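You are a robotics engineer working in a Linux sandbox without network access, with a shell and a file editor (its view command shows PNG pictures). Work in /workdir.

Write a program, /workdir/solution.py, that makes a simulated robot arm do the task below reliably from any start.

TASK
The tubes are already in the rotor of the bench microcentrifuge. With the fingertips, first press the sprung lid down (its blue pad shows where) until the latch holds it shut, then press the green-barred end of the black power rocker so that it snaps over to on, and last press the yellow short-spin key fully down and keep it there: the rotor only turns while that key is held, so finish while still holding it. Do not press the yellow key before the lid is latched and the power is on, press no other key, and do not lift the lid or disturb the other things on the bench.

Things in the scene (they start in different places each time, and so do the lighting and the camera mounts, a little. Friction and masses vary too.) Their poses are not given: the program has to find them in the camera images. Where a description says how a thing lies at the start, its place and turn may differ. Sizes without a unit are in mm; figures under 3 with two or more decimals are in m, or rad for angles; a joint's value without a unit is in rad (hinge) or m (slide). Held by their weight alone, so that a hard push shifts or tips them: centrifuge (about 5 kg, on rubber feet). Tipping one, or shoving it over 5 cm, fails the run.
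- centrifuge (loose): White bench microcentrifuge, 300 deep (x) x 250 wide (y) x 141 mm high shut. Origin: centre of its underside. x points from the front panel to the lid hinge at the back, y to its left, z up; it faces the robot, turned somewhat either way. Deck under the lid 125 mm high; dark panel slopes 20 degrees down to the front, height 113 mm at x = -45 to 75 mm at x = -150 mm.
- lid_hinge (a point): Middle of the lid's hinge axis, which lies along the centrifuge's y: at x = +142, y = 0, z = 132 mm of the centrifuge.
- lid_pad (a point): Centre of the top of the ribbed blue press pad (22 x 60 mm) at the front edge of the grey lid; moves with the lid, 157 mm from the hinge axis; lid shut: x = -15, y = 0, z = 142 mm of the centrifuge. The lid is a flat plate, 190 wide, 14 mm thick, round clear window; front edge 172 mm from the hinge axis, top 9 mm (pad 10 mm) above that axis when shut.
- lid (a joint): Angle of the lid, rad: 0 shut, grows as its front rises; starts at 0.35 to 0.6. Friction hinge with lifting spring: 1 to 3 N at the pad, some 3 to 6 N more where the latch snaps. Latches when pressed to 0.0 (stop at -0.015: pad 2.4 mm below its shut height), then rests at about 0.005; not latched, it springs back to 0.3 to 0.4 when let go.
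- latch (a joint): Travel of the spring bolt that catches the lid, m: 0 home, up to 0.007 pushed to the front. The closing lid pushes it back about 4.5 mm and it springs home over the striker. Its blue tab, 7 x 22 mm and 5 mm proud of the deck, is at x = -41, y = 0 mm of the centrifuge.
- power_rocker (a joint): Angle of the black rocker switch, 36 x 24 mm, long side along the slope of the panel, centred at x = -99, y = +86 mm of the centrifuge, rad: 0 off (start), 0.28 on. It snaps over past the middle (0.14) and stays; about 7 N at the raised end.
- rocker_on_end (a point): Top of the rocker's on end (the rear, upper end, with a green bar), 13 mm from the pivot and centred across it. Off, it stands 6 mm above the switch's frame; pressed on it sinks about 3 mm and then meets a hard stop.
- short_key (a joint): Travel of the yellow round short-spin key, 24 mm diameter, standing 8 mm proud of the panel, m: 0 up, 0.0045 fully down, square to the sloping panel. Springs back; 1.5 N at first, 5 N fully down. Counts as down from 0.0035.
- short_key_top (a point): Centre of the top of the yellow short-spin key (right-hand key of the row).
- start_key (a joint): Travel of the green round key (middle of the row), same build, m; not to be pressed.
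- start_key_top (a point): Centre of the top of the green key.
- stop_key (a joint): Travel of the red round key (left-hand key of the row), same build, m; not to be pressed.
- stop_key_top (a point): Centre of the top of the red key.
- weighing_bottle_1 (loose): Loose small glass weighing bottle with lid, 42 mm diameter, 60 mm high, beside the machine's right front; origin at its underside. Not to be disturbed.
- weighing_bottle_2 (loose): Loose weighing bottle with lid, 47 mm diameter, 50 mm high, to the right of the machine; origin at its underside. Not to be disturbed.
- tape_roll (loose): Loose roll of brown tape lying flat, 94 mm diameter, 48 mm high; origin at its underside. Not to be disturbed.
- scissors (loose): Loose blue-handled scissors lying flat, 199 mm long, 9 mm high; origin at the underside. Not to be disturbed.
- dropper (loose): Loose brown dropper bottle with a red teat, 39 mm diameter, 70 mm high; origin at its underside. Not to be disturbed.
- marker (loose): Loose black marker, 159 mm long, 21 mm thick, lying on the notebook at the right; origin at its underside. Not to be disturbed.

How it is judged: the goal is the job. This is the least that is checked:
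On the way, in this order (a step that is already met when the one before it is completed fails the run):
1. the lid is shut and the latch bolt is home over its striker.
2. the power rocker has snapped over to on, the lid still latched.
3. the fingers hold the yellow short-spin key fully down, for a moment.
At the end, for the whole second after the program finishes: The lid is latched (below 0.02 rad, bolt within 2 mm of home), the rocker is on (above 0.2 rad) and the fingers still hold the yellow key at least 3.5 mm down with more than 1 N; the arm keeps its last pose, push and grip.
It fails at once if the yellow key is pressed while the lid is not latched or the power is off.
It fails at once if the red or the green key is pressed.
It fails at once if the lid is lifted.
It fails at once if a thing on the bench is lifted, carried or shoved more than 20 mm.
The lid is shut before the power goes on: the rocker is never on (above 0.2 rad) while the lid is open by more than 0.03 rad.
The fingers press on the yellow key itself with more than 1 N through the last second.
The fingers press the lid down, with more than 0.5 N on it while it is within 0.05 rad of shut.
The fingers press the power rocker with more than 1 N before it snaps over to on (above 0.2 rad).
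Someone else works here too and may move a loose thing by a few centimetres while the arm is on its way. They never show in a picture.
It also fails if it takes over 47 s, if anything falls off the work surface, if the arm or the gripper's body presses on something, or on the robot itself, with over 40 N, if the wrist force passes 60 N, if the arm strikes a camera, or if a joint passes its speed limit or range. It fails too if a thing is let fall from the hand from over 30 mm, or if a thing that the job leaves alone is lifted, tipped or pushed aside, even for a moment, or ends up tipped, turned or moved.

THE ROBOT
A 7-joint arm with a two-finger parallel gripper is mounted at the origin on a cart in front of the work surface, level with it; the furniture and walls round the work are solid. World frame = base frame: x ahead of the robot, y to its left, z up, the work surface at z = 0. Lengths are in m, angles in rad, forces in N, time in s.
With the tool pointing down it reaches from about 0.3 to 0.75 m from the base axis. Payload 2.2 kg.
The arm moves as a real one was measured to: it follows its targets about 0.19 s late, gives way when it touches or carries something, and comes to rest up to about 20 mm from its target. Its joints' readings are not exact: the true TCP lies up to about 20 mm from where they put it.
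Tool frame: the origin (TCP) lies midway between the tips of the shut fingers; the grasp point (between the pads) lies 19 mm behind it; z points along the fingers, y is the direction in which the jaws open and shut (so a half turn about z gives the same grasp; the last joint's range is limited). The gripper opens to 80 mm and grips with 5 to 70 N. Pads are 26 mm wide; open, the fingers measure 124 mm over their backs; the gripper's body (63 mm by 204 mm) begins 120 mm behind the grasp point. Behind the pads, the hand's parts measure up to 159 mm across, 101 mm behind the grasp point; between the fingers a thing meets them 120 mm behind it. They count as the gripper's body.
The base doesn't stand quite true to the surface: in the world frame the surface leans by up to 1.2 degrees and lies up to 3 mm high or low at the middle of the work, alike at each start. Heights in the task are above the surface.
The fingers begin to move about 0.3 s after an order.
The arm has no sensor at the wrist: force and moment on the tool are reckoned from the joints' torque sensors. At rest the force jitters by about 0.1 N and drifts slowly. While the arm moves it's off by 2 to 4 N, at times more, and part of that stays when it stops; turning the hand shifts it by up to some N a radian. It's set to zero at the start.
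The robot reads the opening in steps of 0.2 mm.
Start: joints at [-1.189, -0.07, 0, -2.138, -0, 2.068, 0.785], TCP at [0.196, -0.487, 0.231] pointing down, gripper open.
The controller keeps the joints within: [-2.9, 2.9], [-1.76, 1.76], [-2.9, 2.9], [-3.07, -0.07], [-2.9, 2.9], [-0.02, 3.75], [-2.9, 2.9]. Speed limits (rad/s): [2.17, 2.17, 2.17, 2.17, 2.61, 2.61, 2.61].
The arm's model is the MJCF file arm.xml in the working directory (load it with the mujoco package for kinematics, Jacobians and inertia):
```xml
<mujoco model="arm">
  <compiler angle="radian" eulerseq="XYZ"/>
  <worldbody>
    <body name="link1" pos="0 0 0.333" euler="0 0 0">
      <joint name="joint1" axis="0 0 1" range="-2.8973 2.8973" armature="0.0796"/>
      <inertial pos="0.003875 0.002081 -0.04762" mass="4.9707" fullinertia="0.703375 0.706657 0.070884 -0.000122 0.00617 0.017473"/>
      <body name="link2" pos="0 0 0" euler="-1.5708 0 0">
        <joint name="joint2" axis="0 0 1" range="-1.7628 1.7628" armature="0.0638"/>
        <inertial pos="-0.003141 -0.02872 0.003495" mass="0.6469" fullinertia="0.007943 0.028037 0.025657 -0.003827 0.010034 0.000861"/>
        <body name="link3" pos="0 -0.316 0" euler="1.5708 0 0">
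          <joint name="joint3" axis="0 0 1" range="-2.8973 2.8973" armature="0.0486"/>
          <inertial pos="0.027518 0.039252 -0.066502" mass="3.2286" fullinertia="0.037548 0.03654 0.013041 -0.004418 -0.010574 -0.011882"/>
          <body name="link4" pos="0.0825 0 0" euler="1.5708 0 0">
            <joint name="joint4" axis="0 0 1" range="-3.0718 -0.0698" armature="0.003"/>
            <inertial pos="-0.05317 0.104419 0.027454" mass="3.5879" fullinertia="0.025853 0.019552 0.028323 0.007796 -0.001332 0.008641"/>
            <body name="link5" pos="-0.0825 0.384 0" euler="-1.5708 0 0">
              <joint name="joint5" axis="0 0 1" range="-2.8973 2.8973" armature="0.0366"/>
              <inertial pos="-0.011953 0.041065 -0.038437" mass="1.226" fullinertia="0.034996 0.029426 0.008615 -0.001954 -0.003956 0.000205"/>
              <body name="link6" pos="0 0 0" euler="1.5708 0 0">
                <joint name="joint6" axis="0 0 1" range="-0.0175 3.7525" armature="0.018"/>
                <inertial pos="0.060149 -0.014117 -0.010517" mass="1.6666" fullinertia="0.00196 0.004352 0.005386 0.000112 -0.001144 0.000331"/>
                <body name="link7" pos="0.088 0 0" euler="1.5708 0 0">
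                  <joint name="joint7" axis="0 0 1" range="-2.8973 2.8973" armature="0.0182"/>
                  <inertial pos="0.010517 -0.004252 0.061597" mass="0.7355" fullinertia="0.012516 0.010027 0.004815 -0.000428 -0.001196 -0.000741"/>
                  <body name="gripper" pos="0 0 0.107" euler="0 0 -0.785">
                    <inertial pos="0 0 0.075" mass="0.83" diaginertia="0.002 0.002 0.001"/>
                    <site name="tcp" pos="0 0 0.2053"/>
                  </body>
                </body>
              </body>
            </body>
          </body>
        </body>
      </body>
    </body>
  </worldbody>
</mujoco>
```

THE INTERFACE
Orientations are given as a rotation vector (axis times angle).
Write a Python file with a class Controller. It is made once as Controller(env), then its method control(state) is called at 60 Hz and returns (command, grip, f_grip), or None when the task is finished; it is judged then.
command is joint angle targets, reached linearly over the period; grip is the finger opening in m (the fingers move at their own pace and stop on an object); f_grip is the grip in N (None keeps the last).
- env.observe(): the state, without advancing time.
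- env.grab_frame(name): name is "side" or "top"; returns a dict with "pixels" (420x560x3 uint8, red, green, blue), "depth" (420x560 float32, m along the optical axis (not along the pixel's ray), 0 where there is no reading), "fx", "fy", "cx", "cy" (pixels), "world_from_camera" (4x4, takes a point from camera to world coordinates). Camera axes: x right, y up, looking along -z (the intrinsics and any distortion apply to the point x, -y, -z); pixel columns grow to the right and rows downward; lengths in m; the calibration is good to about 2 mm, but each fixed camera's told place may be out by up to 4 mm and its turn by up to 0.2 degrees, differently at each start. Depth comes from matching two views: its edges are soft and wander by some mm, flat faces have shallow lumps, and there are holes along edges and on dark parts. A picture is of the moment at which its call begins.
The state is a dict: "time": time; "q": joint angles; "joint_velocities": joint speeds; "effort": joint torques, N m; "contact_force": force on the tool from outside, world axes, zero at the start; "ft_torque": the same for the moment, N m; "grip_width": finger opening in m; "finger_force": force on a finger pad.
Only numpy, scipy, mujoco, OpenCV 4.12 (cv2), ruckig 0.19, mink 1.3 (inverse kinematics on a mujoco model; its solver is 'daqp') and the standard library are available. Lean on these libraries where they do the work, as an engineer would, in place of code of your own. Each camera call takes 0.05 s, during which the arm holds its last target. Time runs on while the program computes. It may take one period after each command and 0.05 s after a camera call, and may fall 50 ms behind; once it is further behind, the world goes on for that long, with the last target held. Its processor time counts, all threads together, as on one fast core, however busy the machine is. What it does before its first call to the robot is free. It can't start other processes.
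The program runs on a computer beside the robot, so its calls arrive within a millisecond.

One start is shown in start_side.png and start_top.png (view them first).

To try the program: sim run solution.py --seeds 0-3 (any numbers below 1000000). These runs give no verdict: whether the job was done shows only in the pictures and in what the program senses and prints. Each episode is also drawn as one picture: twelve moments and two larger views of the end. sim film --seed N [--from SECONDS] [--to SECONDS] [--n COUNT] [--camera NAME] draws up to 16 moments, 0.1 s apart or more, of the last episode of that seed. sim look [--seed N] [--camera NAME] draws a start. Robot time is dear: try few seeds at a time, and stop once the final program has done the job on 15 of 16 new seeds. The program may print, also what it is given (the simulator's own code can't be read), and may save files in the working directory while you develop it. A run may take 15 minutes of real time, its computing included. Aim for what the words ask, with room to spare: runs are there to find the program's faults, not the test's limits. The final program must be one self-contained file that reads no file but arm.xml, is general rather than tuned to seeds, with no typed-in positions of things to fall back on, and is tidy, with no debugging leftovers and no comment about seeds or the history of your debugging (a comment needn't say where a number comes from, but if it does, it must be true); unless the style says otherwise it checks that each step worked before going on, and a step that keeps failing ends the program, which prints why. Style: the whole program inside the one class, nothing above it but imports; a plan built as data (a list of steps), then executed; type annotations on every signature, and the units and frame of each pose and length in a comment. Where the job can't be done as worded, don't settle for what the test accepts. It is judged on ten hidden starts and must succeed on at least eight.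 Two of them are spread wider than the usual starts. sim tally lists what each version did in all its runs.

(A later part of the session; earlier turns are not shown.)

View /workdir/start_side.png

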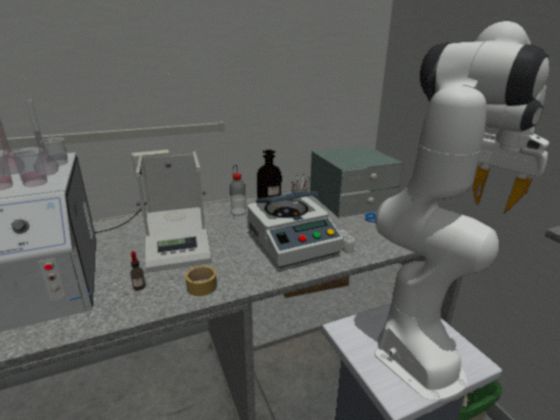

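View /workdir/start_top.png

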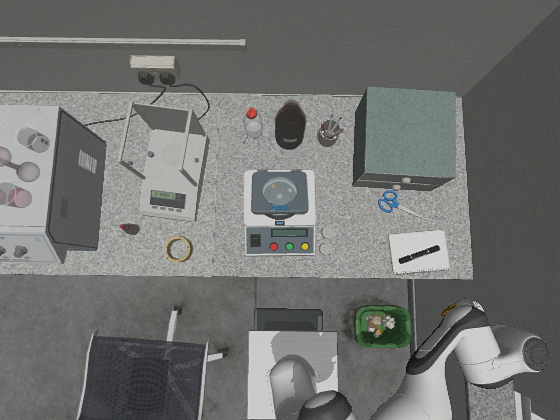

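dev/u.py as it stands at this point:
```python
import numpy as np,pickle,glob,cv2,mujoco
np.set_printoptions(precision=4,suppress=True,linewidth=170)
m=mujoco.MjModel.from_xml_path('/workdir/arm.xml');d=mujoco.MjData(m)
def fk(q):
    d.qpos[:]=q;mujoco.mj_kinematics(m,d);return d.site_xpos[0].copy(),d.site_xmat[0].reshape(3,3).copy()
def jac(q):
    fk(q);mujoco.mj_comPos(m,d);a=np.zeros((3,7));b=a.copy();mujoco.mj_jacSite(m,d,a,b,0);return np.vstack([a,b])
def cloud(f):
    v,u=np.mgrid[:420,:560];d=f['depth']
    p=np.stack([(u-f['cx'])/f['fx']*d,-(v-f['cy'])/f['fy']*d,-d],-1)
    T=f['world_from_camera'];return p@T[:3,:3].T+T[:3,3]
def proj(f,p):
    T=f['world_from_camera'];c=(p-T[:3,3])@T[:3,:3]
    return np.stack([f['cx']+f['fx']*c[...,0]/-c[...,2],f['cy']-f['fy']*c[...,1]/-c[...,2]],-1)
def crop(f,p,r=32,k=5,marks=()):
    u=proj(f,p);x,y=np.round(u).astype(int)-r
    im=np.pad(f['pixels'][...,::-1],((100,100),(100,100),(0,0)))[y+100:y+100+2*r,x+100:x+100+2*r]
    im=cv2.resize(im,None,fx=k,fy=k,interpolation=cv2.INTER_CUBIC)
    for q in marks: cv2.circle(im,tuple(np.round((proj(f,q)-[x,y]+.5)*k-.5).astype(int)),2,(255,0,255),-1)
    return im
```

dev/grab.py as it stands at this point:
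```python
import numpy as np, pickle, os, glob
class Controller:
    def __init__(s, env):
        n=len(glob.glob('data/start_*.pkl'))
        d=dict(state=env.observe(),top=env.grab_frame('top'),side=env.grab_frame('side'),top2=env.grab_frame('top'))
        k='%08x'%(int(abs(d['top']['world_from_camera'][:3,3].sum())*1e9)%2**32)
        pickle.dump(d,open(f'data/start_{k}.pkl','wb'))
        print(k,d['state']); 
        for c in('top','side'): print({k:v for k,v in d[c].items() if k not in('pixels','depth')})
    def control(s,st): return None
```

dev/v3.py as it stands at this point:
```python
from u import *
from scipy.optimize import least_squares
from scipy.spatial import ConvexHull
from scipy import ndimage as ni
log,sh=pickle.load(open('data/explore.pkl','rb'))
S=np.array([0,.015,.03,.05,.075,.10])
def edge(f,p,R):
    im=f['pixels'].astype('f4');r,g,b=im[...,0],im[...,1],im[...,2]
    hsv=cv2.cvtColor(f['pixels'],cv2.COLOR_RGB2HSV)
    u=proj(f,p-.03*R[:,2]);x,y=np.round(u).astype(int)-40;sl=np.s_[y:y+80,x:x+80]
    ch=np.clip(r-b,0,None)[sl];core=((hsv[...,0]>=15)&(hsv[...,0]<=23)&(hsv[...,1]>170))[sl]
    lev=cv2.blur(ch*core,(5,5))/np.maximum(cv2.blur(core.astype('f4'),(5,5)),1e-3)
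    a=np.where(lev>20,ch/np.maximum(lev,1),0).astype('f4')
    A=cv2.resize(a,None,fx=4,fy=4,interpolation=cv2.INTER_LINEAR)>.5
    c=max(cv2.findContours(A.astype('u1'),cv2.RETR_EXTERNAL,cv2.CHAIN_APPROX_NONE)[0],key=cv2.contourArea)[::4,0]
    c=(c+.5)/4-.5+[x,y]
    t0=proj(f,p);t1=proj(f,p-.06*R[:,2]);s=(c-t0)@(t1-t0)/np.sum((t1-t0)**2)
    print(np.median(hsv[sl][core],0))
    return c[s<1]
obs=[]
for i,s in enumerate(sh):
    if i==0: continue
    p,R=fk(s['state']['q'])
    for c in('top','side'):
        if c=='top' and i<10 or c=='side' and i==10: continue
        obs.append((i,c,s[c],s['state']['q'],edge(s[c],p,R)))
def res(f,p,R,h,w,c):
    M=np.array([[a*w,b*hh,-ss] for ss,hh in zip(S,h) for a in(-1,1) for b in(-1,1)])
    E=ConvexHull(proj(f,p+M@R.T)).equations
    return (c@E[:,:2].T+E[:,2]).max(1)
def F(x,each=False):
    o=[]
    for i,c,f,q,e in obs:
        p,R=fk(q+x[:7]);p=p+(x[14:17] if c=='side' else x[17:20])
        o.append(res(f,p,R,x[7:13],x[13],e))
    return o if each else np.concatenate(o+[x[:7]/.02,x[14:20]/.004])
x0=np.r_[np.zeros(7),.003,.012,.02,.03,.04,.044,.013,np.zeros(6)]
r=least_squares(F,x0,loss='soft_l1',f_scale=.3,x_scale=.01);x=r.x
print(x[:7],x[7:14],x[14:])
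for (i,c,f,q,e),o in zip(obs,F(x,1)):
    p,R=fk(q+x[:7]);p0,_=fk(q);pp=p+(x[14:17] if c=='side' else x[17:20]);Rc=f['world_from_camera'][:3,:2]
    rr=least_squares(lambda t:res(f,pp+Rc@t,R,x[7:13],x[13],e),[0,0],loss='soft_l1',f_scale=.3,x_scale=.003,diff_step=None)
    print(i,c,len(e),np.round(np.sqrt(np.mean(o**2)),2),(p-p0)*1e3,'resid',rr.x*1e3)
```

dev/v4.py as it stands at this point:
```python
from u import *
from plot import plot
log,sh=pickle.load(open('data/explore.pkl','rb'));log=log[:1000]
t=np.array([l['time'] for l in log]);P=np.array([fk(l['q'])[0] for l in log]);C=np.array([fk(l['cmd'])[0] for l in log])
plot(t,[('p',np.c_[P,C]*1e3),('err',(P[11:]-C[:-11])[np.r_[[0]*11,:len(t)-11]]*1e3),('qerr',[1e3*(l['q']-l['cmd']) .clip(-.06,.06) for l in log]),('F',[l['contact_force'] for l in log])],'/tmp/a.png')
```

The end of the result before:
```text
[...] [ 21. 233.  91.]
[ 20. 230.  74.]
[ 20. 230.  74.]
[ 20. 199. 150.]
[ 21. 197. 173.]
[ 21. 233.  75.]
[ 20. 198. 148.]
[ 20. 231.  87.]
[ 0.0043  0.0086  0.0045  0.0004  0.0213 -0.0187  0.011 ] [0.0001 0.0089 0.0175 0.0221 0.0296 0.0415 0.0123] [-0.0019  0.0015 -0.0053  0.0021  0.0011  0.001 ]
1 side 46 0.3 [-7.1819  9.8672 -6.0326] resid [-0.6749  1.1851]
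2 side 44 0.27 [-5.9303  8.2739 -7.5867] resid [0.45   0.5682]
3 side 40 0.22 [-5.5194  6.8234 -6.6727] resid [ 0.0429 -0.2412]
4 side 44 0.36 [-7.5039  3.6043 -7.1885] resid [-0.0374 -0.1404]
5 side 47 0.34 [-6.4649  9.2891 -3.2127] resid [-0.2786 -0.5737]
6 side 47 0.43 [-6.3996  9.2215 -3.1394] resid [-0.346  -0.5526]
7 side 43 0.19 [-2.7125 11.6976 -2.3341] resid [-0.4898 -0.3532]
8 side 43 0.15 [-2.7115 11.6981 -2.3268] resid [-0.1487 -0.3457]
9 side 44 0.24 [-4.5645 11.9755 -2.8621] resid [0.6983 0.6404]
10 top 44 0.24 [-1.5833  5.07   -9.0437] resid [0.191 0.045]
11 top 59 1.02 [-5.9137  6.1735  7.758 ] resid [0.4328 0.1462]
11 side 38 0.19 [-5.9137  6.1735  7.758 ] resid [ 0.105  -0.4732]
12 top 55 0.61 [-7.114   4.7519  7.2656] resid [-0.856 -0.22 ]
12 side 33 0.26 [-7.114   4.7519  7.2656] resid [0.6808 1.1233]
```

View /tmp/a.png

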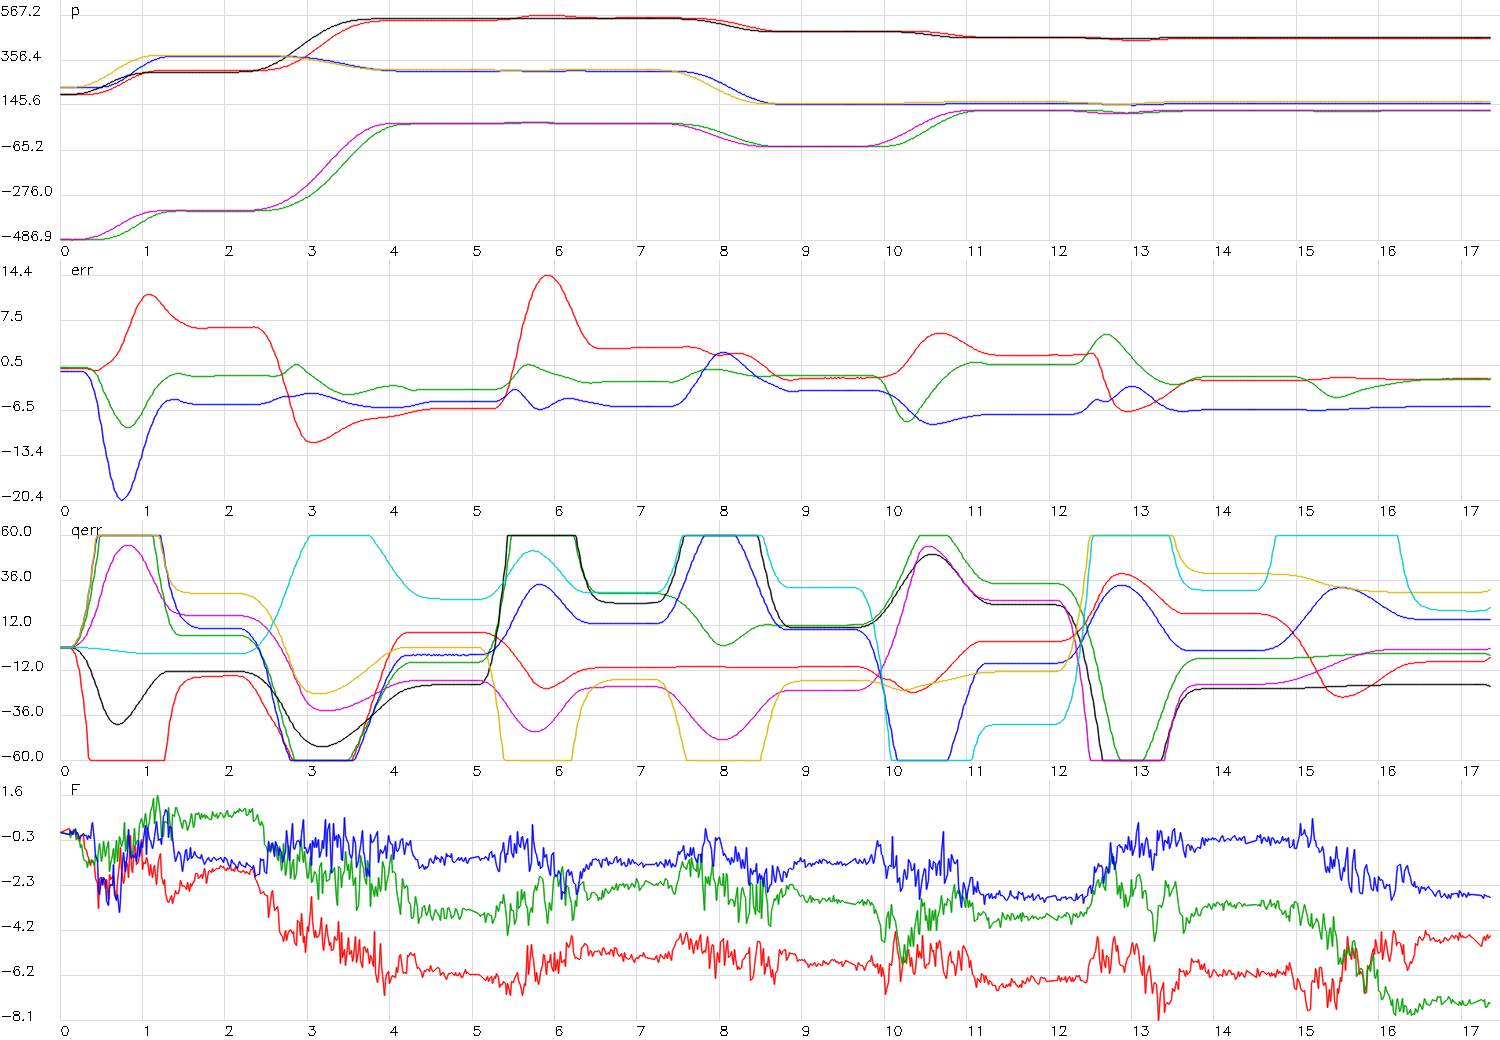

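```bash
cd /workdir; cat > dev/v5.py <<'E'
from u import *
from scipy.optimize import least_squares
def blobs(f,lo,hi,smin=110):
    hsv=cv2.cvtColor(f['pixels'],cv2.COLOR_RGB2HSV);h=hsv[...,0].astype(int);h[h>170]-=180
    ch=(f['pixels'].max(2).astype(int)-f['pixels'].min(2))
    m=(h>=lo)&(h<=hi)&(hsv[...,1]>smin)&(ch>40)
    n,l,st,ce=cv2.connectedComponentsWithStats(m.astype('u1'));o=[]
    for i in range(1,n):
        if st[i,4]<3: continue
        v,u=np.nonzero(cv2.dilate((l==i).astype('u1'),np.ones((3,3))));w=np.clip(ch[v,u]-25,0,None)
        o.append((np.array([u@w,v@w])/w.sum(),st[i,4]))
    return o
def onz(f,u,z,pl):
    T=f['world_from_camera'];r=T[:3,:3]@[(u[0]-f['cx'])/f['fx'],-(u[1]-f['cy'])/f['fy'],-1];n=np.array([-pl[0],-pl[1],1])
    return T[:3,3]+r*(z+pl[2]-n@T[:3,3])/(n@r)
for k in ['70105aad','6f587ad0','6f8ecebf','7031c05d','6f377cd7','6f5dc05c']:
    D=pickle.load(open(f'data/start_{k}.pkl','rb'));f=D['top'];P=cloud(f).reshape(-1,3)
    P=P[(abs(P[:,2])<.025)&(P[:,0]>.35)&(P[:,0]<.85)&(abs(P[:,1])<.45)];A=np.c_[P[:,:2],np.ones(len(P))]
    pl=least_squares(lambda x:A@x-P[:,2],np.zeros(3),loss='cauchy',f_scale=.004).x
    def get(f,lo,hi,z,near,amin,amax,rad=.15):
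        c=[(onz(f,u,z,pl)) for u,a in blobs(f,lo,hi) if amin<=a<=amax];c=min(c,key=lambda p:np.linalg.norm(p[:2]-near[:2]));return c
    o=np.array([.48,0])
    K=np.array([get(f,*r,.091,o,25,60) for r in[(-8,6),(55,85),(24,35)]])
    Ks=np.array([get(D['side'],*r,.091,o,25,70) for r in[(-8,6),(55,85),(24,35)]])
    ey=K[0]-K[2];ey[2]=0;ey/=np.linalg.norm(ey);ex=np.array([ey[1],-ey[0],0]);B=np.c_[ex,ey]
    tab=get(f,92,112,.129,K[0]+.08*ex-.02*ey,5,30);bar=get(f,55,85,.105,K[0]+.035*ex+.066*ey,3,12)
    pad=get(f,92,112,.22,K[0]+.12*ex,50,150)
    print(k,pl,(((np.vstack([K,bar,pad])-tab)@B+[-.041,0])*1e3).round(1).ravel(),((Ks-K)@B*1e3).round(1).ravel())
E
python dev/v5.py
sed -e 's/^S=.*/S=np.array([0,.015,.03,.045,.06,.075,.09])/' -e 's/for ss,hh in zip(S,h)/for ss,hh in zip(S,h[0]+h[1]*S*10+h[2]*S*S*100)/' -e 's/.003,.012,.02,.03,.04,.044/.002,.06,-.02,0,0,0/' dev/v3.py > dev/v3b.py; python dev/v3b.py | tail -15
```

```text
70105aad [ 0.018   0.0052 -0.0092] [-119.7   22.5 -119.6  -32.6 -119.7  -87.4  -90.7   85.9   15.5   -0.4] [-16.3  15.8 -16.3  16.9 -16.4  18. ]
6f587ad0 [ 0.0194  0.0081 -0.0101] [-119.4   21.8 -119.3  -32.8 -119.4  -87.7  -90.8   85.3   -3.     0.6] [-3.8 -3.5 -4.2 -3.9 -4.  -3.6]
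6f8ecebf [ 0.0197  0.0062 -0.0136] [-120.    22.4 -119.8  -32.8 -120.   -88.   -90.2   86.     7.6   -1.1] [ 0.   4.9 -0.3  5.7 -0.1  6.3]
7031c05d [ 0.0167  0.001  -0.0131] [-120.3   21.9 -120.5  -33.5 -120.3  -88.5  -90.2   86.5    9.9   -1.2] [ 7.3 -0.3  7.4 -0.3  6.6  0. ]
6f377cd7 [ 0.0161  0.0058 -0.0128] [-120.2   22.2 -119.9  -33.  -120.2  -87.8  -90.6   85.9   15.1   -1.5] [1.  0.2 1.5 0.3 1.2 0.9]
6f5dc05c [ 0.0187  0.003  -0.0133] [-119.7   21.8 -119.8  -33.1 -119.7  -87.7  -90.6   85.6   13.4   -1.3] [ 4.8 -0.2  5.2 -0.6  4.4 -1.3]
[ 0.004   0.0085  0.005   0.0004  0.021  -0.0182  0.0115] [ 0.0003  0.0629 -0.0272 -0.0199 -0.3036 -0.1268  0.0123] [-0.002   0.0015 -0.0053  0.002   0.0011  0.001 ]
1 side 46 0.3 [-7.0281  9.8936 -5.9226] resid [-0.6627  1.111 ]
2 side 44 0.32 [-5.8015  8.306  -7.4351] resid [0.4505 0.5611]
3 side 40 0.25 [-5.3633  6.8201 -6.5245] resid [ 0.0479 -0.1821]
4 side 44 0.4 [-7.3616  3.6619 -7.0454] resid [-0.1188 -0.2048]
5 side 47 0.36 [-6.3453  9.2446 -3.1607] resid [-0.2689 -0.6098]
6 side 47 0.44 [-6.2801  9.178  -3.0864] resid [-0.2851 -0.5622]
7 side 43 0.18 [-2.6103 11.6345 -2.297 ] resid [-0.5076 -0.3663]
8 side 43 0.15 [-2.6093 11.635  -2.2898] resid [-0.1727 -0.3307]
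9 side 44 0.24 [-4.4588 11.9429 -2.8103] resid [0.7221 0.7014]
10 top 44 0.18 [-1.5426  5.0894 -8.748 ] resid [0.1577 0.0709]
11 top 59 1.02 [-5.7875  6.1084  7.8432] resid [0.3837 0.169 ]
11 side 38 0.17 [-5.7875  6.1084  7.8432] resid [ 0.1531 -0.4414]
12 top 55 0.65 [-6.9758  4.6549  7.3942] resid [-0.8112 -0.2185]
12 side 33 0.24 [-6.9758  4.6549  7.3942] resid [0.6766 1.0771]
```

```bash
cd /workdir; cat > solution.py <<'E'
from collections import deque
from collections.abc import Callable, Iterator
from itertools import combinations, product
from typing import Any

import cv2
import mink
import mujoco
import numpy as np
import ruckig
from scipy.optimize import least_squares
from scipy.spatial import ConvexHull
from scipy.spatial.transform import Rotation


class Controller:
    """Latches the centrifuge's lid, switches the power on and holds the short-spin key.

    Units are m, rad, N and s; image positions are (column, row) in pixels.
    Frames: world (the arm's base), machine (centre of the centrifuge's underside, x to the
    hinge, y to its left, z up) and tool (origin at the TCP, z along the fingers).
    The shut fingers form a chisel whose edge lies along the tool's x. Both cameras measure
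    it against the centrifuge's keys, which takes out the errors of the joints' readings.
    Motions are generators that yield once per period; a failed check raises RuntimeError.
    """

    PERIOD = 1 / 60  # s
    LAG_PERIODS = 11  # the arm follows its targets this many periods late
    DEADLINE = 45.0  # s
    ATTEMPTS = 3
    GRIP_FORCE = 30.0  # N

    # The centrifuge: points in m and unit directions, all in the machine frame.
    HINGE = np.array([0.142, 0.0, 0.132])
    PAD = np.array([-0.015, 0.0, 0.142])  # lid shut
    UP = np.array([0.0, 0.0, 1.0])
    PANEL_NORMAL = np.array([-np.sin(np.radians(20)), 0.0, np.cos(np.radians(20))])
    PANEL_UPHILL = np.array([np.cos(np.radians(20)), 0.0, np.sin(np.radians(20))])
    ROCKER_END = np.array([-0.090, 0.086, 0.106])  # top of the on end, switched off
    KEYS = np.array([[-0.120, y, 0.091] for y in (0.022, -0.033, -0.088)])  # mid-height
    KEY_HUES = ((-8, 8), (55, 85), (24, 36))  # red, green, yellow; OpenCV hue
    SHORT_KEY_TOP = KEYS[2] + 0.003 * PANEL_NORMAL
    LOOK_POINT = np.array([-0.03, 0.0, 0.31])  # TCP above the open lid

    # The shut fingers: points in m, tool frame.
    FINGER_HULL = np.array([[x, side * half, -back]
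                            for back, half in ((0.0, 0.0005), (0.015, 0.009), (0.03, 0.017),
                                               (0.045, 0.023), (0.06, 0.028), (0.09, 0.036))
                            for x in (-0.0125, 0.0125) for side in (-1, 1)])
    FINGER_MARK = np.array([0.0, 0.0, -0.025])  # middle of the part that the cameras match
    REAR_CORNER = np.array([0.013, 0.0, 0.0])  # end of the edge nearer the hinge
    FINGER_HUES = (15, 23)

    # Lean of the hand from the machine's z towards the robot, rad.
    PRESS_TILT = np.radians(10)
    LOOK_TILT = np.radians(38)  # lets the top camera see past the wrist

    HOVER = 0.035  # m above a control, along the panel's normal
    LID_CLEAR_ANGLE = 0.78  # rad; the lid's arc is entered here, above any starting angle

    def __init__(self, env: Any) -> None:
        self.env = env
        self.model = mujoco.MjModel.from_xml_path("arm.xml")
        self.model.jnt_range += [0.1, -0.1]  # rad, margin for the arm's tracking error
        self.data = mujoco.MjData(self.model)
        self.ik = mink.Configuration(self.model)
        self.ik_limits = [mink.ConfigurationLimit(self.model)]
        self.tip_task = mink.FrameTask("tcp", "site", 1.0, 0.1, lm_damping=1e-3)
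        self.elbow_task = mink.PostureTask(self.model, [0, 0, 0.02, 0, 0, 0, 0])
        self.elbow_task.set_target(np.zeros(7))

        self.state = env.observe()
        self.command = np.array(self.state["q"])  # rad, as the joints read
        self.joint_error = np.zeros(7)  # rad, true minus read
        self.joint_error_cov = np.eye(7) * 0.012 ** 2  # rad^2
        self.aim, self.aim_rotation = self._tip()  # wanted TCP pose; m, world
        self.past_aims = deque([self.aim], maxlen=self.LAG_PERIODS)  # m, world
        self.trim = np.zeros(3)  # m, world; added to the aim to overcome friction and sag
        self.forces = deque([np.zeros(3)], maxlen=6)  # N, world
        self.tare = np.zeros(3)  # N, world

        self.bench = np.eye(4)  # world from bench; m, z = 0 on the work surface
        self.placement = np.zeros(3)  # the machine's x, y (m) and turn (rad), bench frame
        self.camera_shift = {"top": np.zeros(3), "side": np.zeros(3)}  # m, world

        self.plan = [
            {"name": "find the centrifuge", "do": self._survey},
            {"name": "find the fingertips", "do": self._calibrate},
            {"name": "latch the lid", "do": self._shut_lid, "force": 16.0},
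            {"name": "switch the power on", "do": self._switch_on, "force": 17.0},
            {"name": "hold the short-spin key", "do": self._hold_key, "force": 12.0},
        ]
        self.program = self._execute()

    def control(self, state: dict) -> tuple[np.ndarray, float, float] | None:
        self.state = state
        self.forces.append(np.array(state["contact_force"]))
        if state["time"] > self.DEADLINE:
            print("Stopped: out of time.")
            return None
        try:
            next(self.program)
        except StopIteration:
            return None
        return self.command, 0.0, self.GRIP_FORCE

    # ------------------------------------------------------------------ the plan's steps

    def _execute(self) -> Iterator[None]:
        """Runs the plan; a step that fails is tried again, and ends the program if it goes on."""
        for step in self.plan:
            for attempt in range(self.ATTEMPTS):
                try:
                    yield from step["do"](step, attempt)
                    break
                except RuntimeError as fault:
                    print(f"Could not {step['name']} (try {attempt + 1}): {fault}")
                    yield from self._back_off()
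            else:
                print(f"Stopped: failed {self.ATTEMPTS} times to {step['name']}.")
                return
            print(f"{self.state['time']:.1f} s, done: {step['name']}")

    def _survey(self, step: dict, attempt: int) -> Iterator[None]:
        """Finds the bench and the machine from above, and aligns the side camera with that."""
        top, side = self._frame("top"), self._frame("side")
        self._fit_bench(top)
        top_keys, side_keys = self._find_keys(top), self._find_keys(side)
        if len(top_keys) < 3 or len(side_keys) < 3:
            raise RuntimeError("the three keys are not in view of both cameras")
        self.placement = self._fit_placement([(top, top_keys)])
        keys = self._to_world(self.KEYS)
        rays = self._rays(side, np.array([side_keys[i] for i in range(3)]))
        sight = keys - side["world_from_camera"][:3, 3]
        misses = sight - rays * np.sum(sight * rays, axis=1, keepdims=True)
        self.camera_shift["side"] += misses.mean(axis=0)
        yield

    def _calibrate(self, step: dict, attempt: int) -> Iterator[None]:
        """Shows the fingertips to both cameras, above the machine."""
        rotation = self._hand_rotation(self.LOOK_TILT + 0.1 * attempt)
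        yield from self._move_joints(self._to_world(self.LOOK_POINT), rotation)
        yield from self._wait(0.5)
        seen = self._look()
        if len(seen) < 2:
            raise RuntimeError(f"the fingertips were seen only by {seen}")

    def _shut_lid(self, step: dict, attempt: int) -> Iterator[None]:
        """Takes the pad down its arc with the edge's front corner, then presses it home."""
        def pad(angle: float) -> np.ndarray:
            """TCP (m, world) with the corner on the pad's front half, for a lid angle (rad)."""
            arm = Rotation.from_euler("y", angle).apply(self.PAD - [0.002, 0, 0] - self.HINGE)
            return self._tcp_for(self.HINGE + arm, -self.REAR_CORNER)

        start, end = self.LID_CLEAR_ANGLE, 0.08  # rad
        yield from self._hover(lambda: pad(start))
        arc = np.linalg.norm(self.PAD - self.HINGE) * (start - end)  # m
        for share in self._ramp(arc, 0.07):
            yield from self._track(pad(start + share * (end - start)), self.aim_rotation)
        yield from self._press(pad(0.0), self.UP, step["force"] + 4 * attempt)
        yield from self._back_off()
        rotation = self._hand_rotation(self.LOOK_TILT - 0.1)
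        yield from self._move(self._to_world(self.PAD + 0.07 * self.UP), rotation)
        yield from self._wait(0.4)
        self._look()
        angle = self._lid_angle()
        if angle > 0.15:
            yield from self._move(self._to_world(self.LOOK_POINT), rotation)
            raise RuntimeError(f"the lid sprang back to {angle:.2f} rad")

    def _switch_on(self, step: dict, attempt: int) -> Iterator[None]:
        """Presses the rocker's on end with the edge's rear corner."""
        def end(height: float) -> np.ndarray:
            """TCP (m, world) with the corner a height (m) above the rocker's on end."""
            point = self.ROCKER_END + 0.002 * self.PANEL_UPHILL + height * self.PANEL_NORMAL
            return self._tcp_for(point, self.REAR_CORNER)

        yield from self._hover(lambda: end(self.HOVER))
        yield from self._press(end(-0.003), self.PANEL_NORMAL, step["force"] + 3 * attempt)
        yield from self._back_off()
        yield from self._wait(0.3)
        self._look()

    def _hold_key(self, step: dict, attempt: int) -> Iterator[None]:
        """Presses the yellow key with the edge's rear corner and stays on it."""
        def key(height: float) -> np.ndarray:
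            """TCP (m, world) with the corner a height (m) above the key's top."""
            point = self.SHORT_KEY_TOP + 0.004 * self.PANEL_UPHILL + height * self.PANEL_NORMAL
            return self._tcp_for(point, self.REAR_CORNER)

        yield from self._hover(lambda: key(self.HOVER))
        yield from self._press(key(-0.0045), self.PANEL_NORMAL, step["force"] + 2 * attempt)
        for _ in range(4):
            yield from self._wait(0.2)
            self._frame("top"), self._frame("side")

    # ------------------------------------------------------------------ motion

    def _hover(self, place: Callable[[], np.ndarray]) -> Iterator[None]:
        """Brings the TCP to place() (m, world), looking again until it is seen to be there."""
        for _ in range(4):
            yield from self._move(place(), self._hand_rotation(self.PRESS_TILT))
            yield from self._wait(0.5)
            if not self._look():
                raise RuntimeError("the fingertips are not in view")
            if np.linalg.norm(place() - self._tip()[0]) < 0.006:
                self.tare = np.mean(self.forces, axis=0)
                yield from self._move(place(), self._hand_rotation(self.PRESS_TILT))
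                return
        raise RuntimeError("the fingertips do not settle above the target")

    def _press(self, bottom: np.ndarray, normal: np.ndarray, force: float) -> Iterator[None]:
        """Presses against normal (machine frame) until the force (N) is steady.

        bottom is where the TCP should come to rest (m, world).
        """
        outward = self._machine_pose()[:3, :3] @ normal
        height = (self.aim - bottom) @ outward  # m
        steady = 0.0  # s
        for _ in range(round(6.0 / self.PERIOD)):
            push = self._force() @ outward
            top_speed = 0.03 if height > 0.015 else 0.015  # m/s
            height -= np.clip(0.004 * (force - push), -top_speed, top_speed) * self.PERIOD
            yield from self._track(bottom + height * outward, self.aim_rotation, push < 3.0)
            left = (self._tip()[0] - bottom) @ outward  # m
            steady = steady + self.PERIOD if push > force - 1.0 else 0.0
            if left < -0.012:
                raise RuntimeError("the fingertips met nothing")
            if steady > 0.25:
                if left > 0.009:
                    raise RuntimeError(f"the fingertips stopped {left * 1000:.0f} mm early")
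                return
        raise RuntimeError("the force did not build up")

    def _back_off(self) -> Iterator[None]:
        """Draws the fingers back along their own axis."""
        start = self.aim  # m, world
        end = self._tip()[0] - self.HOVER * self.aim_rotation[:, 2]
        for share in self._ramp(np.linalg.norm(end - start), 0.12):
            yield from self._track(start + share * (end - start), self.aim_rotation, False)

    def _move(self, position: np.ndarray, rotation: np.ndarray) -> Iterator[None]:
        """Moves the TCP in a straight line to a pose (m, world)."""
        start, start_rotation = self.aim, self.aim_rotation
        turn = Rotation.from_matrix(rotation @ start_rotation.T).as_rotvec()
        length = max(np.linalg.norm(position - start), 0.3 * np.linalg.norm(turn))  # m
        for share in self._ramp(length, 0.18):
            yield from self._track(start + share * (position - start),
                                   Rotation.from_rotvec(share * turn).as_matrix() @ start_rotation)

    def _move_joints(self, position: np.ndarray, rotation: np.ndarray) -> Iterator[None]:
        """Moves the TCP to a pose (m, world) along a straight line in joint space."""
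        start = self.command
        here, here_rotation = self._forward(self.ik.q if False else start + self.joint_error)
        turn = Rotation.from_matrix(rotation @ here_rotation.T).as_rotvec()
        self.ik.update(start + self.joint_error)
        for share in np.linspace(0.0, 1.0, 30):
            end = self._solve(here + share * (position - here),
                              Rotation.from_rotvec(share * turn).as_matrix() @ here_rotation)
        for share in self._ramp(np.abs(end - start).max(), 0.9):
            self.command = start + share * (end - start)
            yield
        self.aim, self.aim_rotation, self.trim = position, rotation, np.zeros(3)
        self.past_aims.extend([position] * self.LAG_PERIODS)

    def _wait(self, duration: float) -> Iterator[None]:
        """Holds the aim for a duration (s), trimming only while nothing is touched."""
        for _ in range(round(duration / self.PERIOD)):
            yield from self._track(self.aim, self.aim_rotation,
                                   np.linalg.norm(self.aim - self._tip()[0]) < 0.01)

    def _ramp(self, length: float, speed: float) -> Iterator[float]:
        """Yields each period's share (0 to 1) of a smooth move (m and m/s, or rad and rad/s)."""
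        length = max(length, 1e-4)
        request, trajectory = ruckig.InputParameter(1), ruckig.Trajectory(1)
        request.target_position = [length]
        request.max_velocity = [speed]
        request.max_acceleration = [3.0 * speed]
        request.max_jerk = [20.0 * speed]
        ruckig.Ruckig(1).calculate(request, trajectory)
        for time in np.arange(0.0, trajectory.duration, self.PERIOD) + self.PERIOD:
            yield trajectory.at_time(min(time, trajectory.duration))[0][0] / length

    def _track(self, position: np.ndarray, rotation: np.ndarray,
               trimming: bool = True) -> Iterator[None]:
        """Aims the TCP at a pose (m, world) for one period."""
        if trimming:
            if np.linalg.norm(self._force()) > 25.0:
                raise RuntimeError("the hand ran into something")
            self.trim += 2.5 * self.PERIOD * (self.past_aims[0] - self._tip()[0])
            self.trim = np.clip(self.trim, -0.025, 0.025)
        self.aim, self.aim_rotation = position, rotation
        self.past_aims.append(position)
        self.command = self._solve(position + self.trim, rotation)
        yield

    def _solve(self, position: np.ndarray, rotation: np.ndarray) -> np.ndarray:
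        """Steps the inverse kinematics to a TCP pose (m, world); returns joint targets (rad)."""
        self.tip_task.set_target(
            mink.SE3.from_rotation_and_translation(mink.SO3.from_matrix(rotation), position))
        for _ in range(2):
            step = mink.solve_ik(self.ik, [self.tip_task, self.elbow_task], 1.0, "daqp",
                                 damping=1e-4, limits=self.ik_limits)
            self.ik.integrate_inplace(step, 1.0)
        return self.ik.q - self.joint_error

    def _force(self) -> np.ndarray:
        """Smoothed force on the tool since the last tare (N, world)."""
        return np.mean(self.forces, axis=0) - self.tare

    # ------------------------------------------------------------------ geometry

    def _forward(self, joints: np.ndarray) -> tuple[np.ndarray, np.ndarray]:
        """TCP position (m, world) and rotation for true joint angles (rad)."""
        self.data.qpos[:] = joints
        mujoco.mj_kinematics(self.model, self.data)
        site = self.data.site("tcp")
        return site.xpos.copy(), site.xmat.reshape(3, 3).copy()

    def _tip(self) -> tuple[np.ndarray, np.ndarray]:
        """Best estimate of the TCP's position (m, world) and rotation."""
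        return self._forward(self.state["q"] + self.joint_error)

    def _machine_pose(self, placement: np.ndarray | None = None) -> np.ndarray:
        """World from machine (4 x 4, m), for the current placement unless another is given."""
        x, y, turn = self.placement if placement is None else placement
        cos, sin = np.cos(turn), np.sin(turn)
        return self.bench @ [[cos, -sin, 0, x], [sin, cos, 0, y], [0, 0, 1, 0], [0, 0, 0, 1]]

    def _to_world(self, points: np.ndarray, placement: np.ndarray | None = None) -> np.ndarray:
        """Takes points (m) from the machine frame to the world."""
        pose = self._machine_pose(placement)
        return points @ pose[:3, :3].T + pose[:3, 3]

    def _hand_rotation(self, tilt: float) -> np.ndarray:
        """World from tool: the edge along the machine's x, the hand leaning by tilt (rad)."""
        return self._machine_pose()[:3, :3] @ Rotation.from_euler("xy", [np.pi, -tilt]).as_matrix()

    def _tcp_for(self, point: np.ndarray, corner: np.ndarray) -> np.ndarray:
        """TCP (m, world) that puts a corner (m, tool) on a point (m, machine) for pressing."""
        return self._to_world(point) - self._hand_rotation(self.PRESS_TILT) @ corner

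    # ------------------------------------------------------------------ vision

    def _frame(self, camera: str) -> dict:
        """A picture with its camera's place corrected, and its hue, saturation and chroma."""
        frame = dict(self.env.grab_frame(camera))
        frame["world_from_camera"] = np.array(frame["world_from_camera"])
        frame["world_from_camera"][:3, 3] += self.camera_shift[camera]
        grey = np.median(frame["pixels"][::8, ::8].reshape(-1, 3), axis=0)
        balanced = cv2.transform(frame["pixels"], np.diag(grey.mean() / grey))
        hue, saturation, value = cv2.split(cv2.cvtColor(balanced, cv2.COLOR_RGB2HSV))
        frame["hue"] = np.where(hue > 160, hue.astype(np.int16) - 180, hue)
        frame["saturation"] = saturation
        frame["chroma"] = saturation.astype(np.float32) * value / 255
        return frame

    def _project(self, frame: dict, points: np.ndarray) -> np.ndarray:
        """Pixels of points (m, world)."""
        pose = frame["world_from_camera"]
        local = (points - pose[:3, 3]) @ pose[:3, :3]
        return (local[..., :2] / -local[..., 2:] * [frame["fx"], -frame["fy"]]
                + [frame["cx"], frame["cy"]])

    def _rays(self, frame: dict, pixels: np.ndarray) -> np.ndarray:
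        """Unit sight lines (world) through pixels."""
        flat = (pixels - [frame["cx"], frame["cy"]]) / [frame["fx"], -frame["fy"]]
        rays = np.c_[flat, -np.ones(len(flat))] @ frame["world_from_camera"][:3, :3].T
        return rays / np.linalg.norm(rays, axis=1, keepdims=True)

    def _cloud(self, frame: dict, stride: int) -> np.ndarray:
        """Points (m, world) of every stride-th row and column of the depth image."""
        depth, pose = frame["depth"][::stride, ::stride], frame["world_from_camera"]
        rows, columns = np.nonzero(depth)
        rays = self._rays(frame, np.c_[columns, rows] * stride)
        return pose[:3, 3] + rays * (depth[rows, columns] / -(rays @ pose[:3, 2]))[:, None]

    def _fit_bench(self, frame: dict) -> None:
        """Fits the work surface's lean and height within the arm's reach."""
        cloud = self._cloud(frame, 4)
        x, y, z = cloud[(np.abs(cloud - [0.6, 0.0, 0.0]) < [0.25, 0.45, 0.025]).all(axis=1)].T
        rise_x, rise_y, height = least_squares(lambda p: p[0] * x + p[1] * y + p[2] - z,
                                               np.zeros(3), loss="cauchy", f_scale=0.004).x
        self.bench[:3, :3] = Rotation.from_rotvec([rise_y, -rise_x, 0.0]).as_matrix()
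        self.bench[2, 3] = height

    def _at_key_height(self, frame: dict, pixels: np.ndarray) -> np.ndarray:
        """Where sight lines through pixels cross the keys' height (x, y in m, bench frame)."""
        eye = (frame["world_from_camera"][:3, 3] - self.bench[:3, 3]) @ self.bench[:3, :3]
        rays = self._rays(frame, pixels) @ self.bench[:3, :3]
        return eye[:2] + rays[:, :2] * (self.KEYS[0, 2] - eye[2]) / rays[:, 2:]

    def _key_blobs(self, frame: dict, hues: tuple[int, int]) -> list[np.ndarray]:
        """Centres (pixels) of the round, key-sized patches of one colour."""
        chroma = frame["chroma"]
        mask = ((frame["hue"] >= hues[0]) & (frame["hue"] <= hues[1])
                & (frame["saturation"] > 120) & (chroma > 35))
        count, labels, stats, _ = cv2.connectedComponentsWithStats(mask.astype(np.uint8))
        centres = []
        for label in range(1, count):
            left, top, width, height, area = stats[label]
            if not (22 <= area <= 85 and 5 <= min(width, height) <= max(width, height) <= 12):
                continue
            rows, columns = np.nonzero(labels[top:top + height, left:left + width] == label)
            weights = chroma[rows + top, columns + left]
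            weights = np.minimum(weights, 0.75 * weights.max())
            centres.append(np.average(np.c_[columns + left, rows + top], axis=0, weights=weights))
        return centres

    def _find_keys(self, frame: dict) -> dict[int, np.ndarray]:
        """Pixels of the keys by index: all three, else two, that lie as the row does."""
        blobs = [self._key_blobs(frame, hues) for hues in self.KEY_HUES]
        for size in (3, 2):
            matches = []
            for indices in combinations(range(3), size):
                model = self.KEYS[list(indices), :2] @ [1, 1j]
                for pixels in product(*(blobs[i] for i in indices)):
                    seen = self._at_key_height(frame, np.array(pixels)) @ [1, 1j]
                    turn = np.angle((seen[-1] - seen[0]) / (model[-1] - model[0]))
                    misfit = np.std(seen - model * np.exp(1j * turn))  # m
                    if misfit < 0.004 and abs(turn) < 1.2:
                        matches.append((misfit, dict(zip(indices, pixels))))
            if matches:
                return min(matches, key=lambda match: match[0])[1]
        return {}

    def _fit_placement(self, views: list[tuple[dict, dict[int, np.ndarray]]]) -> np.ndarray:
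        """The machine's x, y (m) and turn (rad), bench frame, from frames and their keys."""
        def misfit(placement: np.ndarray) -> np.ndarray:
            keys = self._to_world(self.KEYS, placement)
            return np.concatenate([self._project(frame, keys[i]) - pixel
                                   for frame, found in views for i, pixel in found.items()])

        return least_squares(misfit, self.placement, method="lm").x

    def _look(self) -> list[str]:
        """Updates the machine's placement and the joints' errors, with the arm at rest.

        Returns the cameras that saw the fingertips.
        """
        frames = {camera: self._frame(camera) for camera in ("top", "side")}
        self.state = self.env.observe()
        views = [(frame, self._find_keys(frame)) for frame in frames.values()]
        most = max(len(found) for _, found in views)
        if not most:
            raise RuntimeError("the keys are not in view")
        placement = self._fit_placement([view for view in views if len(view[1]) == most])
        moved = np.linalg.norm(self._to_world(self.KEYS, placement) - self._to_world(self.KEYS),
                               axis=1).max()  # m
        if moved > 0.005:
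            print(f"The centrifuge has been moved by {moved * 1000:.0f} mm.")
            self.placement = placement

        before = self._forward(self.command + self.joint_error)
        seen = [camera for camera, frame in frames.items() if self._sight_fingers(frame)]
        after = self._forward(self.command + self.joint_error)
        # Restate the aim with the new joint errors, so that the arm stays where it is.
        self.ik.update(self.command + self.joint_error)
        self.aim = self.aim + after[0] - before[0]
        self.aim_rotation = after[1] @ before[1].T @ self.aim_rotation
        self.past_aims.extend([self.aim] * self.LAG_PERIODS)
        return seen

    def _finger_outline(self, frame: dict, centre: np.ndarray) -> np.ndarray:
        """Outline (pixels) of the largest orange patch round a centre (pixels)."""
        corner = np.maximum(np.round(centre).astype(int) - 40, 0)
        window = np.s_[corner[1]:corner[1] + 80, corner[0]:corner[0] + 80]
        hue, chroma = frame["hue"][window], frame["chroma"][window]
        core = ((hue >= self.FINGER_HUES[0]) & (hue <= self.FINGER_HUES[1])
                & (frame["saturation"][window] > 160) & (chroma > 25)).astype(np.float32)
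        if core.sum() < 100:
            return np.empty((0, 2))
        # The blurred edge lies where the chroma has fallen to half of that just inside.
        inside = cv2.blur(chroma * core, (5, 5)) / np.maximum(cv2.blur(core, (5, 5)), 1e-3)
        cover = np.where((inside > 20) & (hue > 5) & (hue < 35), chroma / np.maximum(inside, 1), 0)
        mask = (cv2.resize(cover, None, fx=4, fy=4) > 0.5).astype(np.uint8)
        contours, _ = cv2.findContours(mask, cv2.RETR_EXTERNAL, cv2.CHAIN_APPROX_NONE)
        return (max(contours, key=cv2.contourArea)[::4, 0] + 0.5) / 4 - 0.5 + corner

    def _sight_fingers(self, frame: dict) -> bool:
        """Matches the fingers' silhouette and, if it fits, refines the joints' errors."""
        tip, rotation = self._tip()
        mark = tip + rotation @ self.FINGER_MARK  # m, world
        outline = self._finger_outline(frame, self._project(frame, mark))
        if len(outline) < 40:
            return False
        sides = ConvexHull(self._project(frame, tip + self.FINGER_HULL @ rotation.T)).equations
        point = self._project(frame, tip)
        axis = self._project(frame, tip - 0.06 * rotation[:, 2]) - point  # pixels

        def gaps(shift: np.ndarray, points: np.ndarray) -> np.ndarray:
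            """Distances (pixels) of outline points from the shifted silhouette."""
            return ((points - shift) @ sides[:, :2].T + sides[:, 2]).max(axis=1)

        along = (outline - point) @ axis / (axis @ axis)
        near = outline[along < along.min() + 1.0]
        shift = outline[along < along.min() + 0.2].mean(axis=0) - point
        for scale in (1.0, 0.4):
            shift = least_squares(gaps, shift, args=(near,), loss="cauchy", f_scale=scale).x
            near = outline[(outline - shift - point) @ axis / (axis @ axis) < 1.0]
        if len(near) < 25 or np.mean(np.abs(gaps(shift, near)) < 0.9) < 0.8:
            return False

        # Kalman update, the shift being good to about 0.3 pixels.
        jacobian = np.zeros((3, 7))
        mujoco.mj_comPos(self.model, self.data)
        mujoco.mj_jac(self.model, self.data, jacobian, None, mark, self.model.body("gripper").id)
        effect = (self._project(frame, mark + 1e-4 * jacobian.T)
                  - self._project(frame, mark)).T / 1e-4  # pixels per rad
        spread = effect @ self.joint_error_cov @ effect.T + np.eye(2) * 0.3 ** 2
        if shift @ np.linalg.solve(spread, shift) > 6.0 ** 2:
            return False
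        gain = self.joint_error_cov @ effect.T @ np.linalg.inv(spread)
        self.joint_error = self.joint_error + gain @ shift
        self.joint_error_cov = self.joint_error_cov - gain @ effect @ self.joint_error_cov
        return True

    def _lid_angle(self) -> float:
        """The lid's angle (rad), from the top camera's depth over its plate."""
        pose = self._machine_pose()
        x, y, z = ((self._cloud(self._frame("top"), 2) - pose[:3, 3]) @ pose[:3, :3] - self.HINGE).T
        reach = np.hypot(x, z)  # m from the hinge
        plate = (x < 0) & (np.abs(y) < 0.08) & (reach > 0.07) & (reach < 0.13) & (z > -0.01)
        if plate.sum() < 30:
            raise RuntimeError("the lid is not in view")
        return float(np.median(np.arctan2(z[plate] - 0.009, -x[plate])))
E
sed -i 's/self.ik.q if False else //' solution.py
cat > dev/wrap.py <<'E'

import pickle
Base=Controller
class Controller(Base):
    def __init__(s,env):
        s.log=[];s.shots=[];s.ev=[];super().__init__(env)
    def _frame(s,c):
        f=super()._frame(c)
        s.shots.append(dict(cam=c,state=s.env.observe(),f={k:v for k,v in f.items() if k not in('hue','saturation','chroma')},je=s.joint_error.copy(),M=s._machine_pose(),bench=s.bench.copy(),pl=s.placement.copy()))
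        if len(s.shots)==1: s.key='%08x'%(int(abs(f['world_from_camera'][:3,3].sum())*1e9)%2**32)
        return f
    def _loc(s,p):
        M=s._machine_pose();return ((p-M[:3,3])@M[:3,:3]*1e3).round(1)
    def _look(s):
        a=s._tip()[0];r=super()._look();b=s._tip()[0]
        print('  look t=%.1f'%s.state['time'],r,'upd',((b-a)*1e3).round(1),'off',((b-s._forward(s.state['q'])[0])*1e3).round(1),'err',((b-s.aim)*1e3).round(1),s.placement.round(3),s.nk[-2:]);return r
    nk=[]
    def _find_keys(s,f):
        r=super()._find_keys(f);s.nk=s.nk+[len(r)];return r
    def _lid_angle(s):
        a=super()._lid_angle();print('  lid %.3f'%a);return a
    def _press(s,b,n,f):
        t=s.state['time'];r=yield from super()._press(b,n,f)
        s.ev.append((t,s.state['time'],b,s._machine_pose()[:3,:3]@n))
        print('  press end err',(s._loc(s._tip()[0])-s._loc(b)).round(1),'F',s._force().round(1),'q4 %.2f'%s.state['q'][3],r);return r
    def control(s,st):
        r=super().control(st)
        s.log.append(dict(st,cmd=s.command.copy(),aim=s.aim.copy(),tip=s._tip()[0],trim=s.trim.copy(),F=s._force(),M=s._machine_pose(),je=s.joint_error.copy()))
        if r is None:
            pickle.dump((s.log,s.shots,s.ev),open(f'data/run_{s.key}.pkl','wb'));print('  key',s.key)
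        return r
E
cat > dev/go.sh <<'E'
cd /workdir; cat solution.py dev/wrap.py > dev/logged.py; sim run dev/logged.py --seeds $1
E
cat > dev/offline.py <<'E'
# kinematic dry run on saved start frames: survey and the first move
from u import *
import sys;sys.path.insert(0,'.')
from solution import Controller
for fn in sorted(glob.glob('data/start_*')):
    D=pickle.load(open(fn,'rb'))
    class E:
        def observe(s): return D['state']
        def grab_frame(s,c): return D[c]
    c=Controller(E());list(c._survey({},0));print(c.placement,c.camera_shift['side'])
    P=[];Q=[]
    for _ in c._move_joints(c._to_world(c.LOOK_POINT),c._hand_rotation(c.LOOK_TILT)): P.append(fk(c.command)[0]);Q.append(c.command)
    print(len(P)/60,Q[-1],P[-1]-c.aim,np.array(P[::len(P)//5]).round(2).tolist(),c._lid_angle())
_,sh=pickle.load(open('data/explore.pkl','rb'))
D=sh[0];c=Controller(E());list(c._survey({},0))
for D in sh[1:]:
    c.state=D['state'];c.command=D['cmd'];a=c._tip()[0]
    try: print(c._look(),(c._tip()[0]-a)*1e3,[len(c._find_keys(c._frame(k))) for k in('top','side')],c.placement)
    except RuntimeError as e: print(e)
E
python dev/offline.py
```

```text
[ 0.6192  0.0551 -0.1225] [-0.0005 -0.0006 -0.0003]
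1.9166666666666667 [ 0.1    -0.3516  0.0085 -2.536  -0.4402  2.8211  1.3925] [ 0. -0.  0.] [[0.2, -0.49, 0.23], [0.26, -0.47, 0.23], [0.41, -0.38, 0.25], [0.53, -0.22, 0.27], [0.59, -0.02, 0.3]] 0.5646009278163777
[0.5924 0.0818 0.3855] [0.0027 0.0047 0.0001]
1.9166666666666667 [ 0.096  -0.4337 -0.0028 -2.5878  0.5218  2.7704  0.0636] [0. 0. 0.] [[0.2, -0.49, 0.23], [0.28, -0.45, 0.23], [0.44, -0.33, 0.25], [0.54, -0.16, 0.28], [0.56, 0.01, 0.3]] 0.39127792511800386
[ 0.6107 -0.0223 -0.3482] [-0.0008  0.0003 -0.0017]
1.8166666666666667 [ 0.0073 -0.3747  0.0088 -2.533  -0.5874  2.7455  1.6308] [ 0. -0.  0.] [[0.2, -0.49, 0.23], [0.24, -0.47, 0.23], [0.38, -0.4, 0.25], [0.49, -0.28, 0.27], [0.57, -0.1, 0.3], [0.58, -0.01, 0.31]] 0.5555380565200236
[0.5855 0.0065 0.1634] [-0.0013 -0.0038  0.0017]
1.8 [-0.0058 -0.4842 -0.0017 -2.6604  0.3653  2.8336  0.3037] [-0.  0.  0.] [[0.2, -0.49, 0.23], [0.26, -0.46, 0.23], [0.41, -0.36, 0.25], [0.51, -0.22, 0.27], [0.55, -0.06, 0.3], [0.55, -0.0, 0.31]] 0.5012640388935661
[0.598 0.073 0.306] [ 0.0042 -0.002   0.0096]
1.9166666666666667 [ 0.1005 -0.426  -0.0023 -2.5954  0.4102  2.8148  0.2311] [-0.  0.  0.] [[0.2, -0.49, 0.23], [0.28, -0.46, 0.23], [0.44, -0.34, 0.25], [0.54, -0.17, 0.28], [0.57, 0.0, 0.3]] 0.5904909705422554
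[ 0.5584 -0.0059 -0.1639] [-0.0024 -0.0014 -0.0027]
1.8166666666666667 [-0.0039 -0.5768  0.0127 -2.7367 -0.3115  2.8189  1.2213] [ 0. -0. -0.] [[0.2, -0.49, 0.23], [0.25, -0.47, 0.23], [0.37, -0.38, 0.25], [0.47, -0.25, 0.27], [0.52, -0.08, 0.3], [0.52, -0.0, 0.31]] 0.5388398751834031
['side'] [-0.8412  8.0107 -1.8111] [0, 2] [0.598 0.073 0.306]
['side'] [-1.3797 -0.3091 -0.5437] [0, 2] [0.598 0.073 0.306]
['side'] [-0.8952  0.3873 -0.2275] [3, 3] [0.598 0.073 0.306]
['side'] [-1.4084 -0.3377  0.0203] [3, 3] [0.598 0.073 0.306]
['side'] [-0.2019  1.7907  1.2635] [0, 3] [0.598 0.073 0.306]
['side'] [-0.0298  0.3293  0.286 ] [0, 2] [0.598 0.073 0.306]
['side'] [-0.1684  0.3831  0.2139] [2, 3] [0.598 0.073 0.306]
['side'] [ 0.0081 -0.0208 -0.0152] [2, 3] [0.598 0.073 0.306]
['side'] [-0.0825 -0.0499  0.1225] [0, 3] [0.598 0.073 0.306]
['top', 'side'] [ 1.6034 -1.2307  0.0683] [2, 3] [0.598 0.073 0.306]
['top', 'side'] [0.7155 0.6867 2.6277] [3, 3] [0.598 0.073 0.306]
['top', 'side'] [0.0708 0.7211 1.1881] [2, 3] [0.598 0.073 0.306]
```

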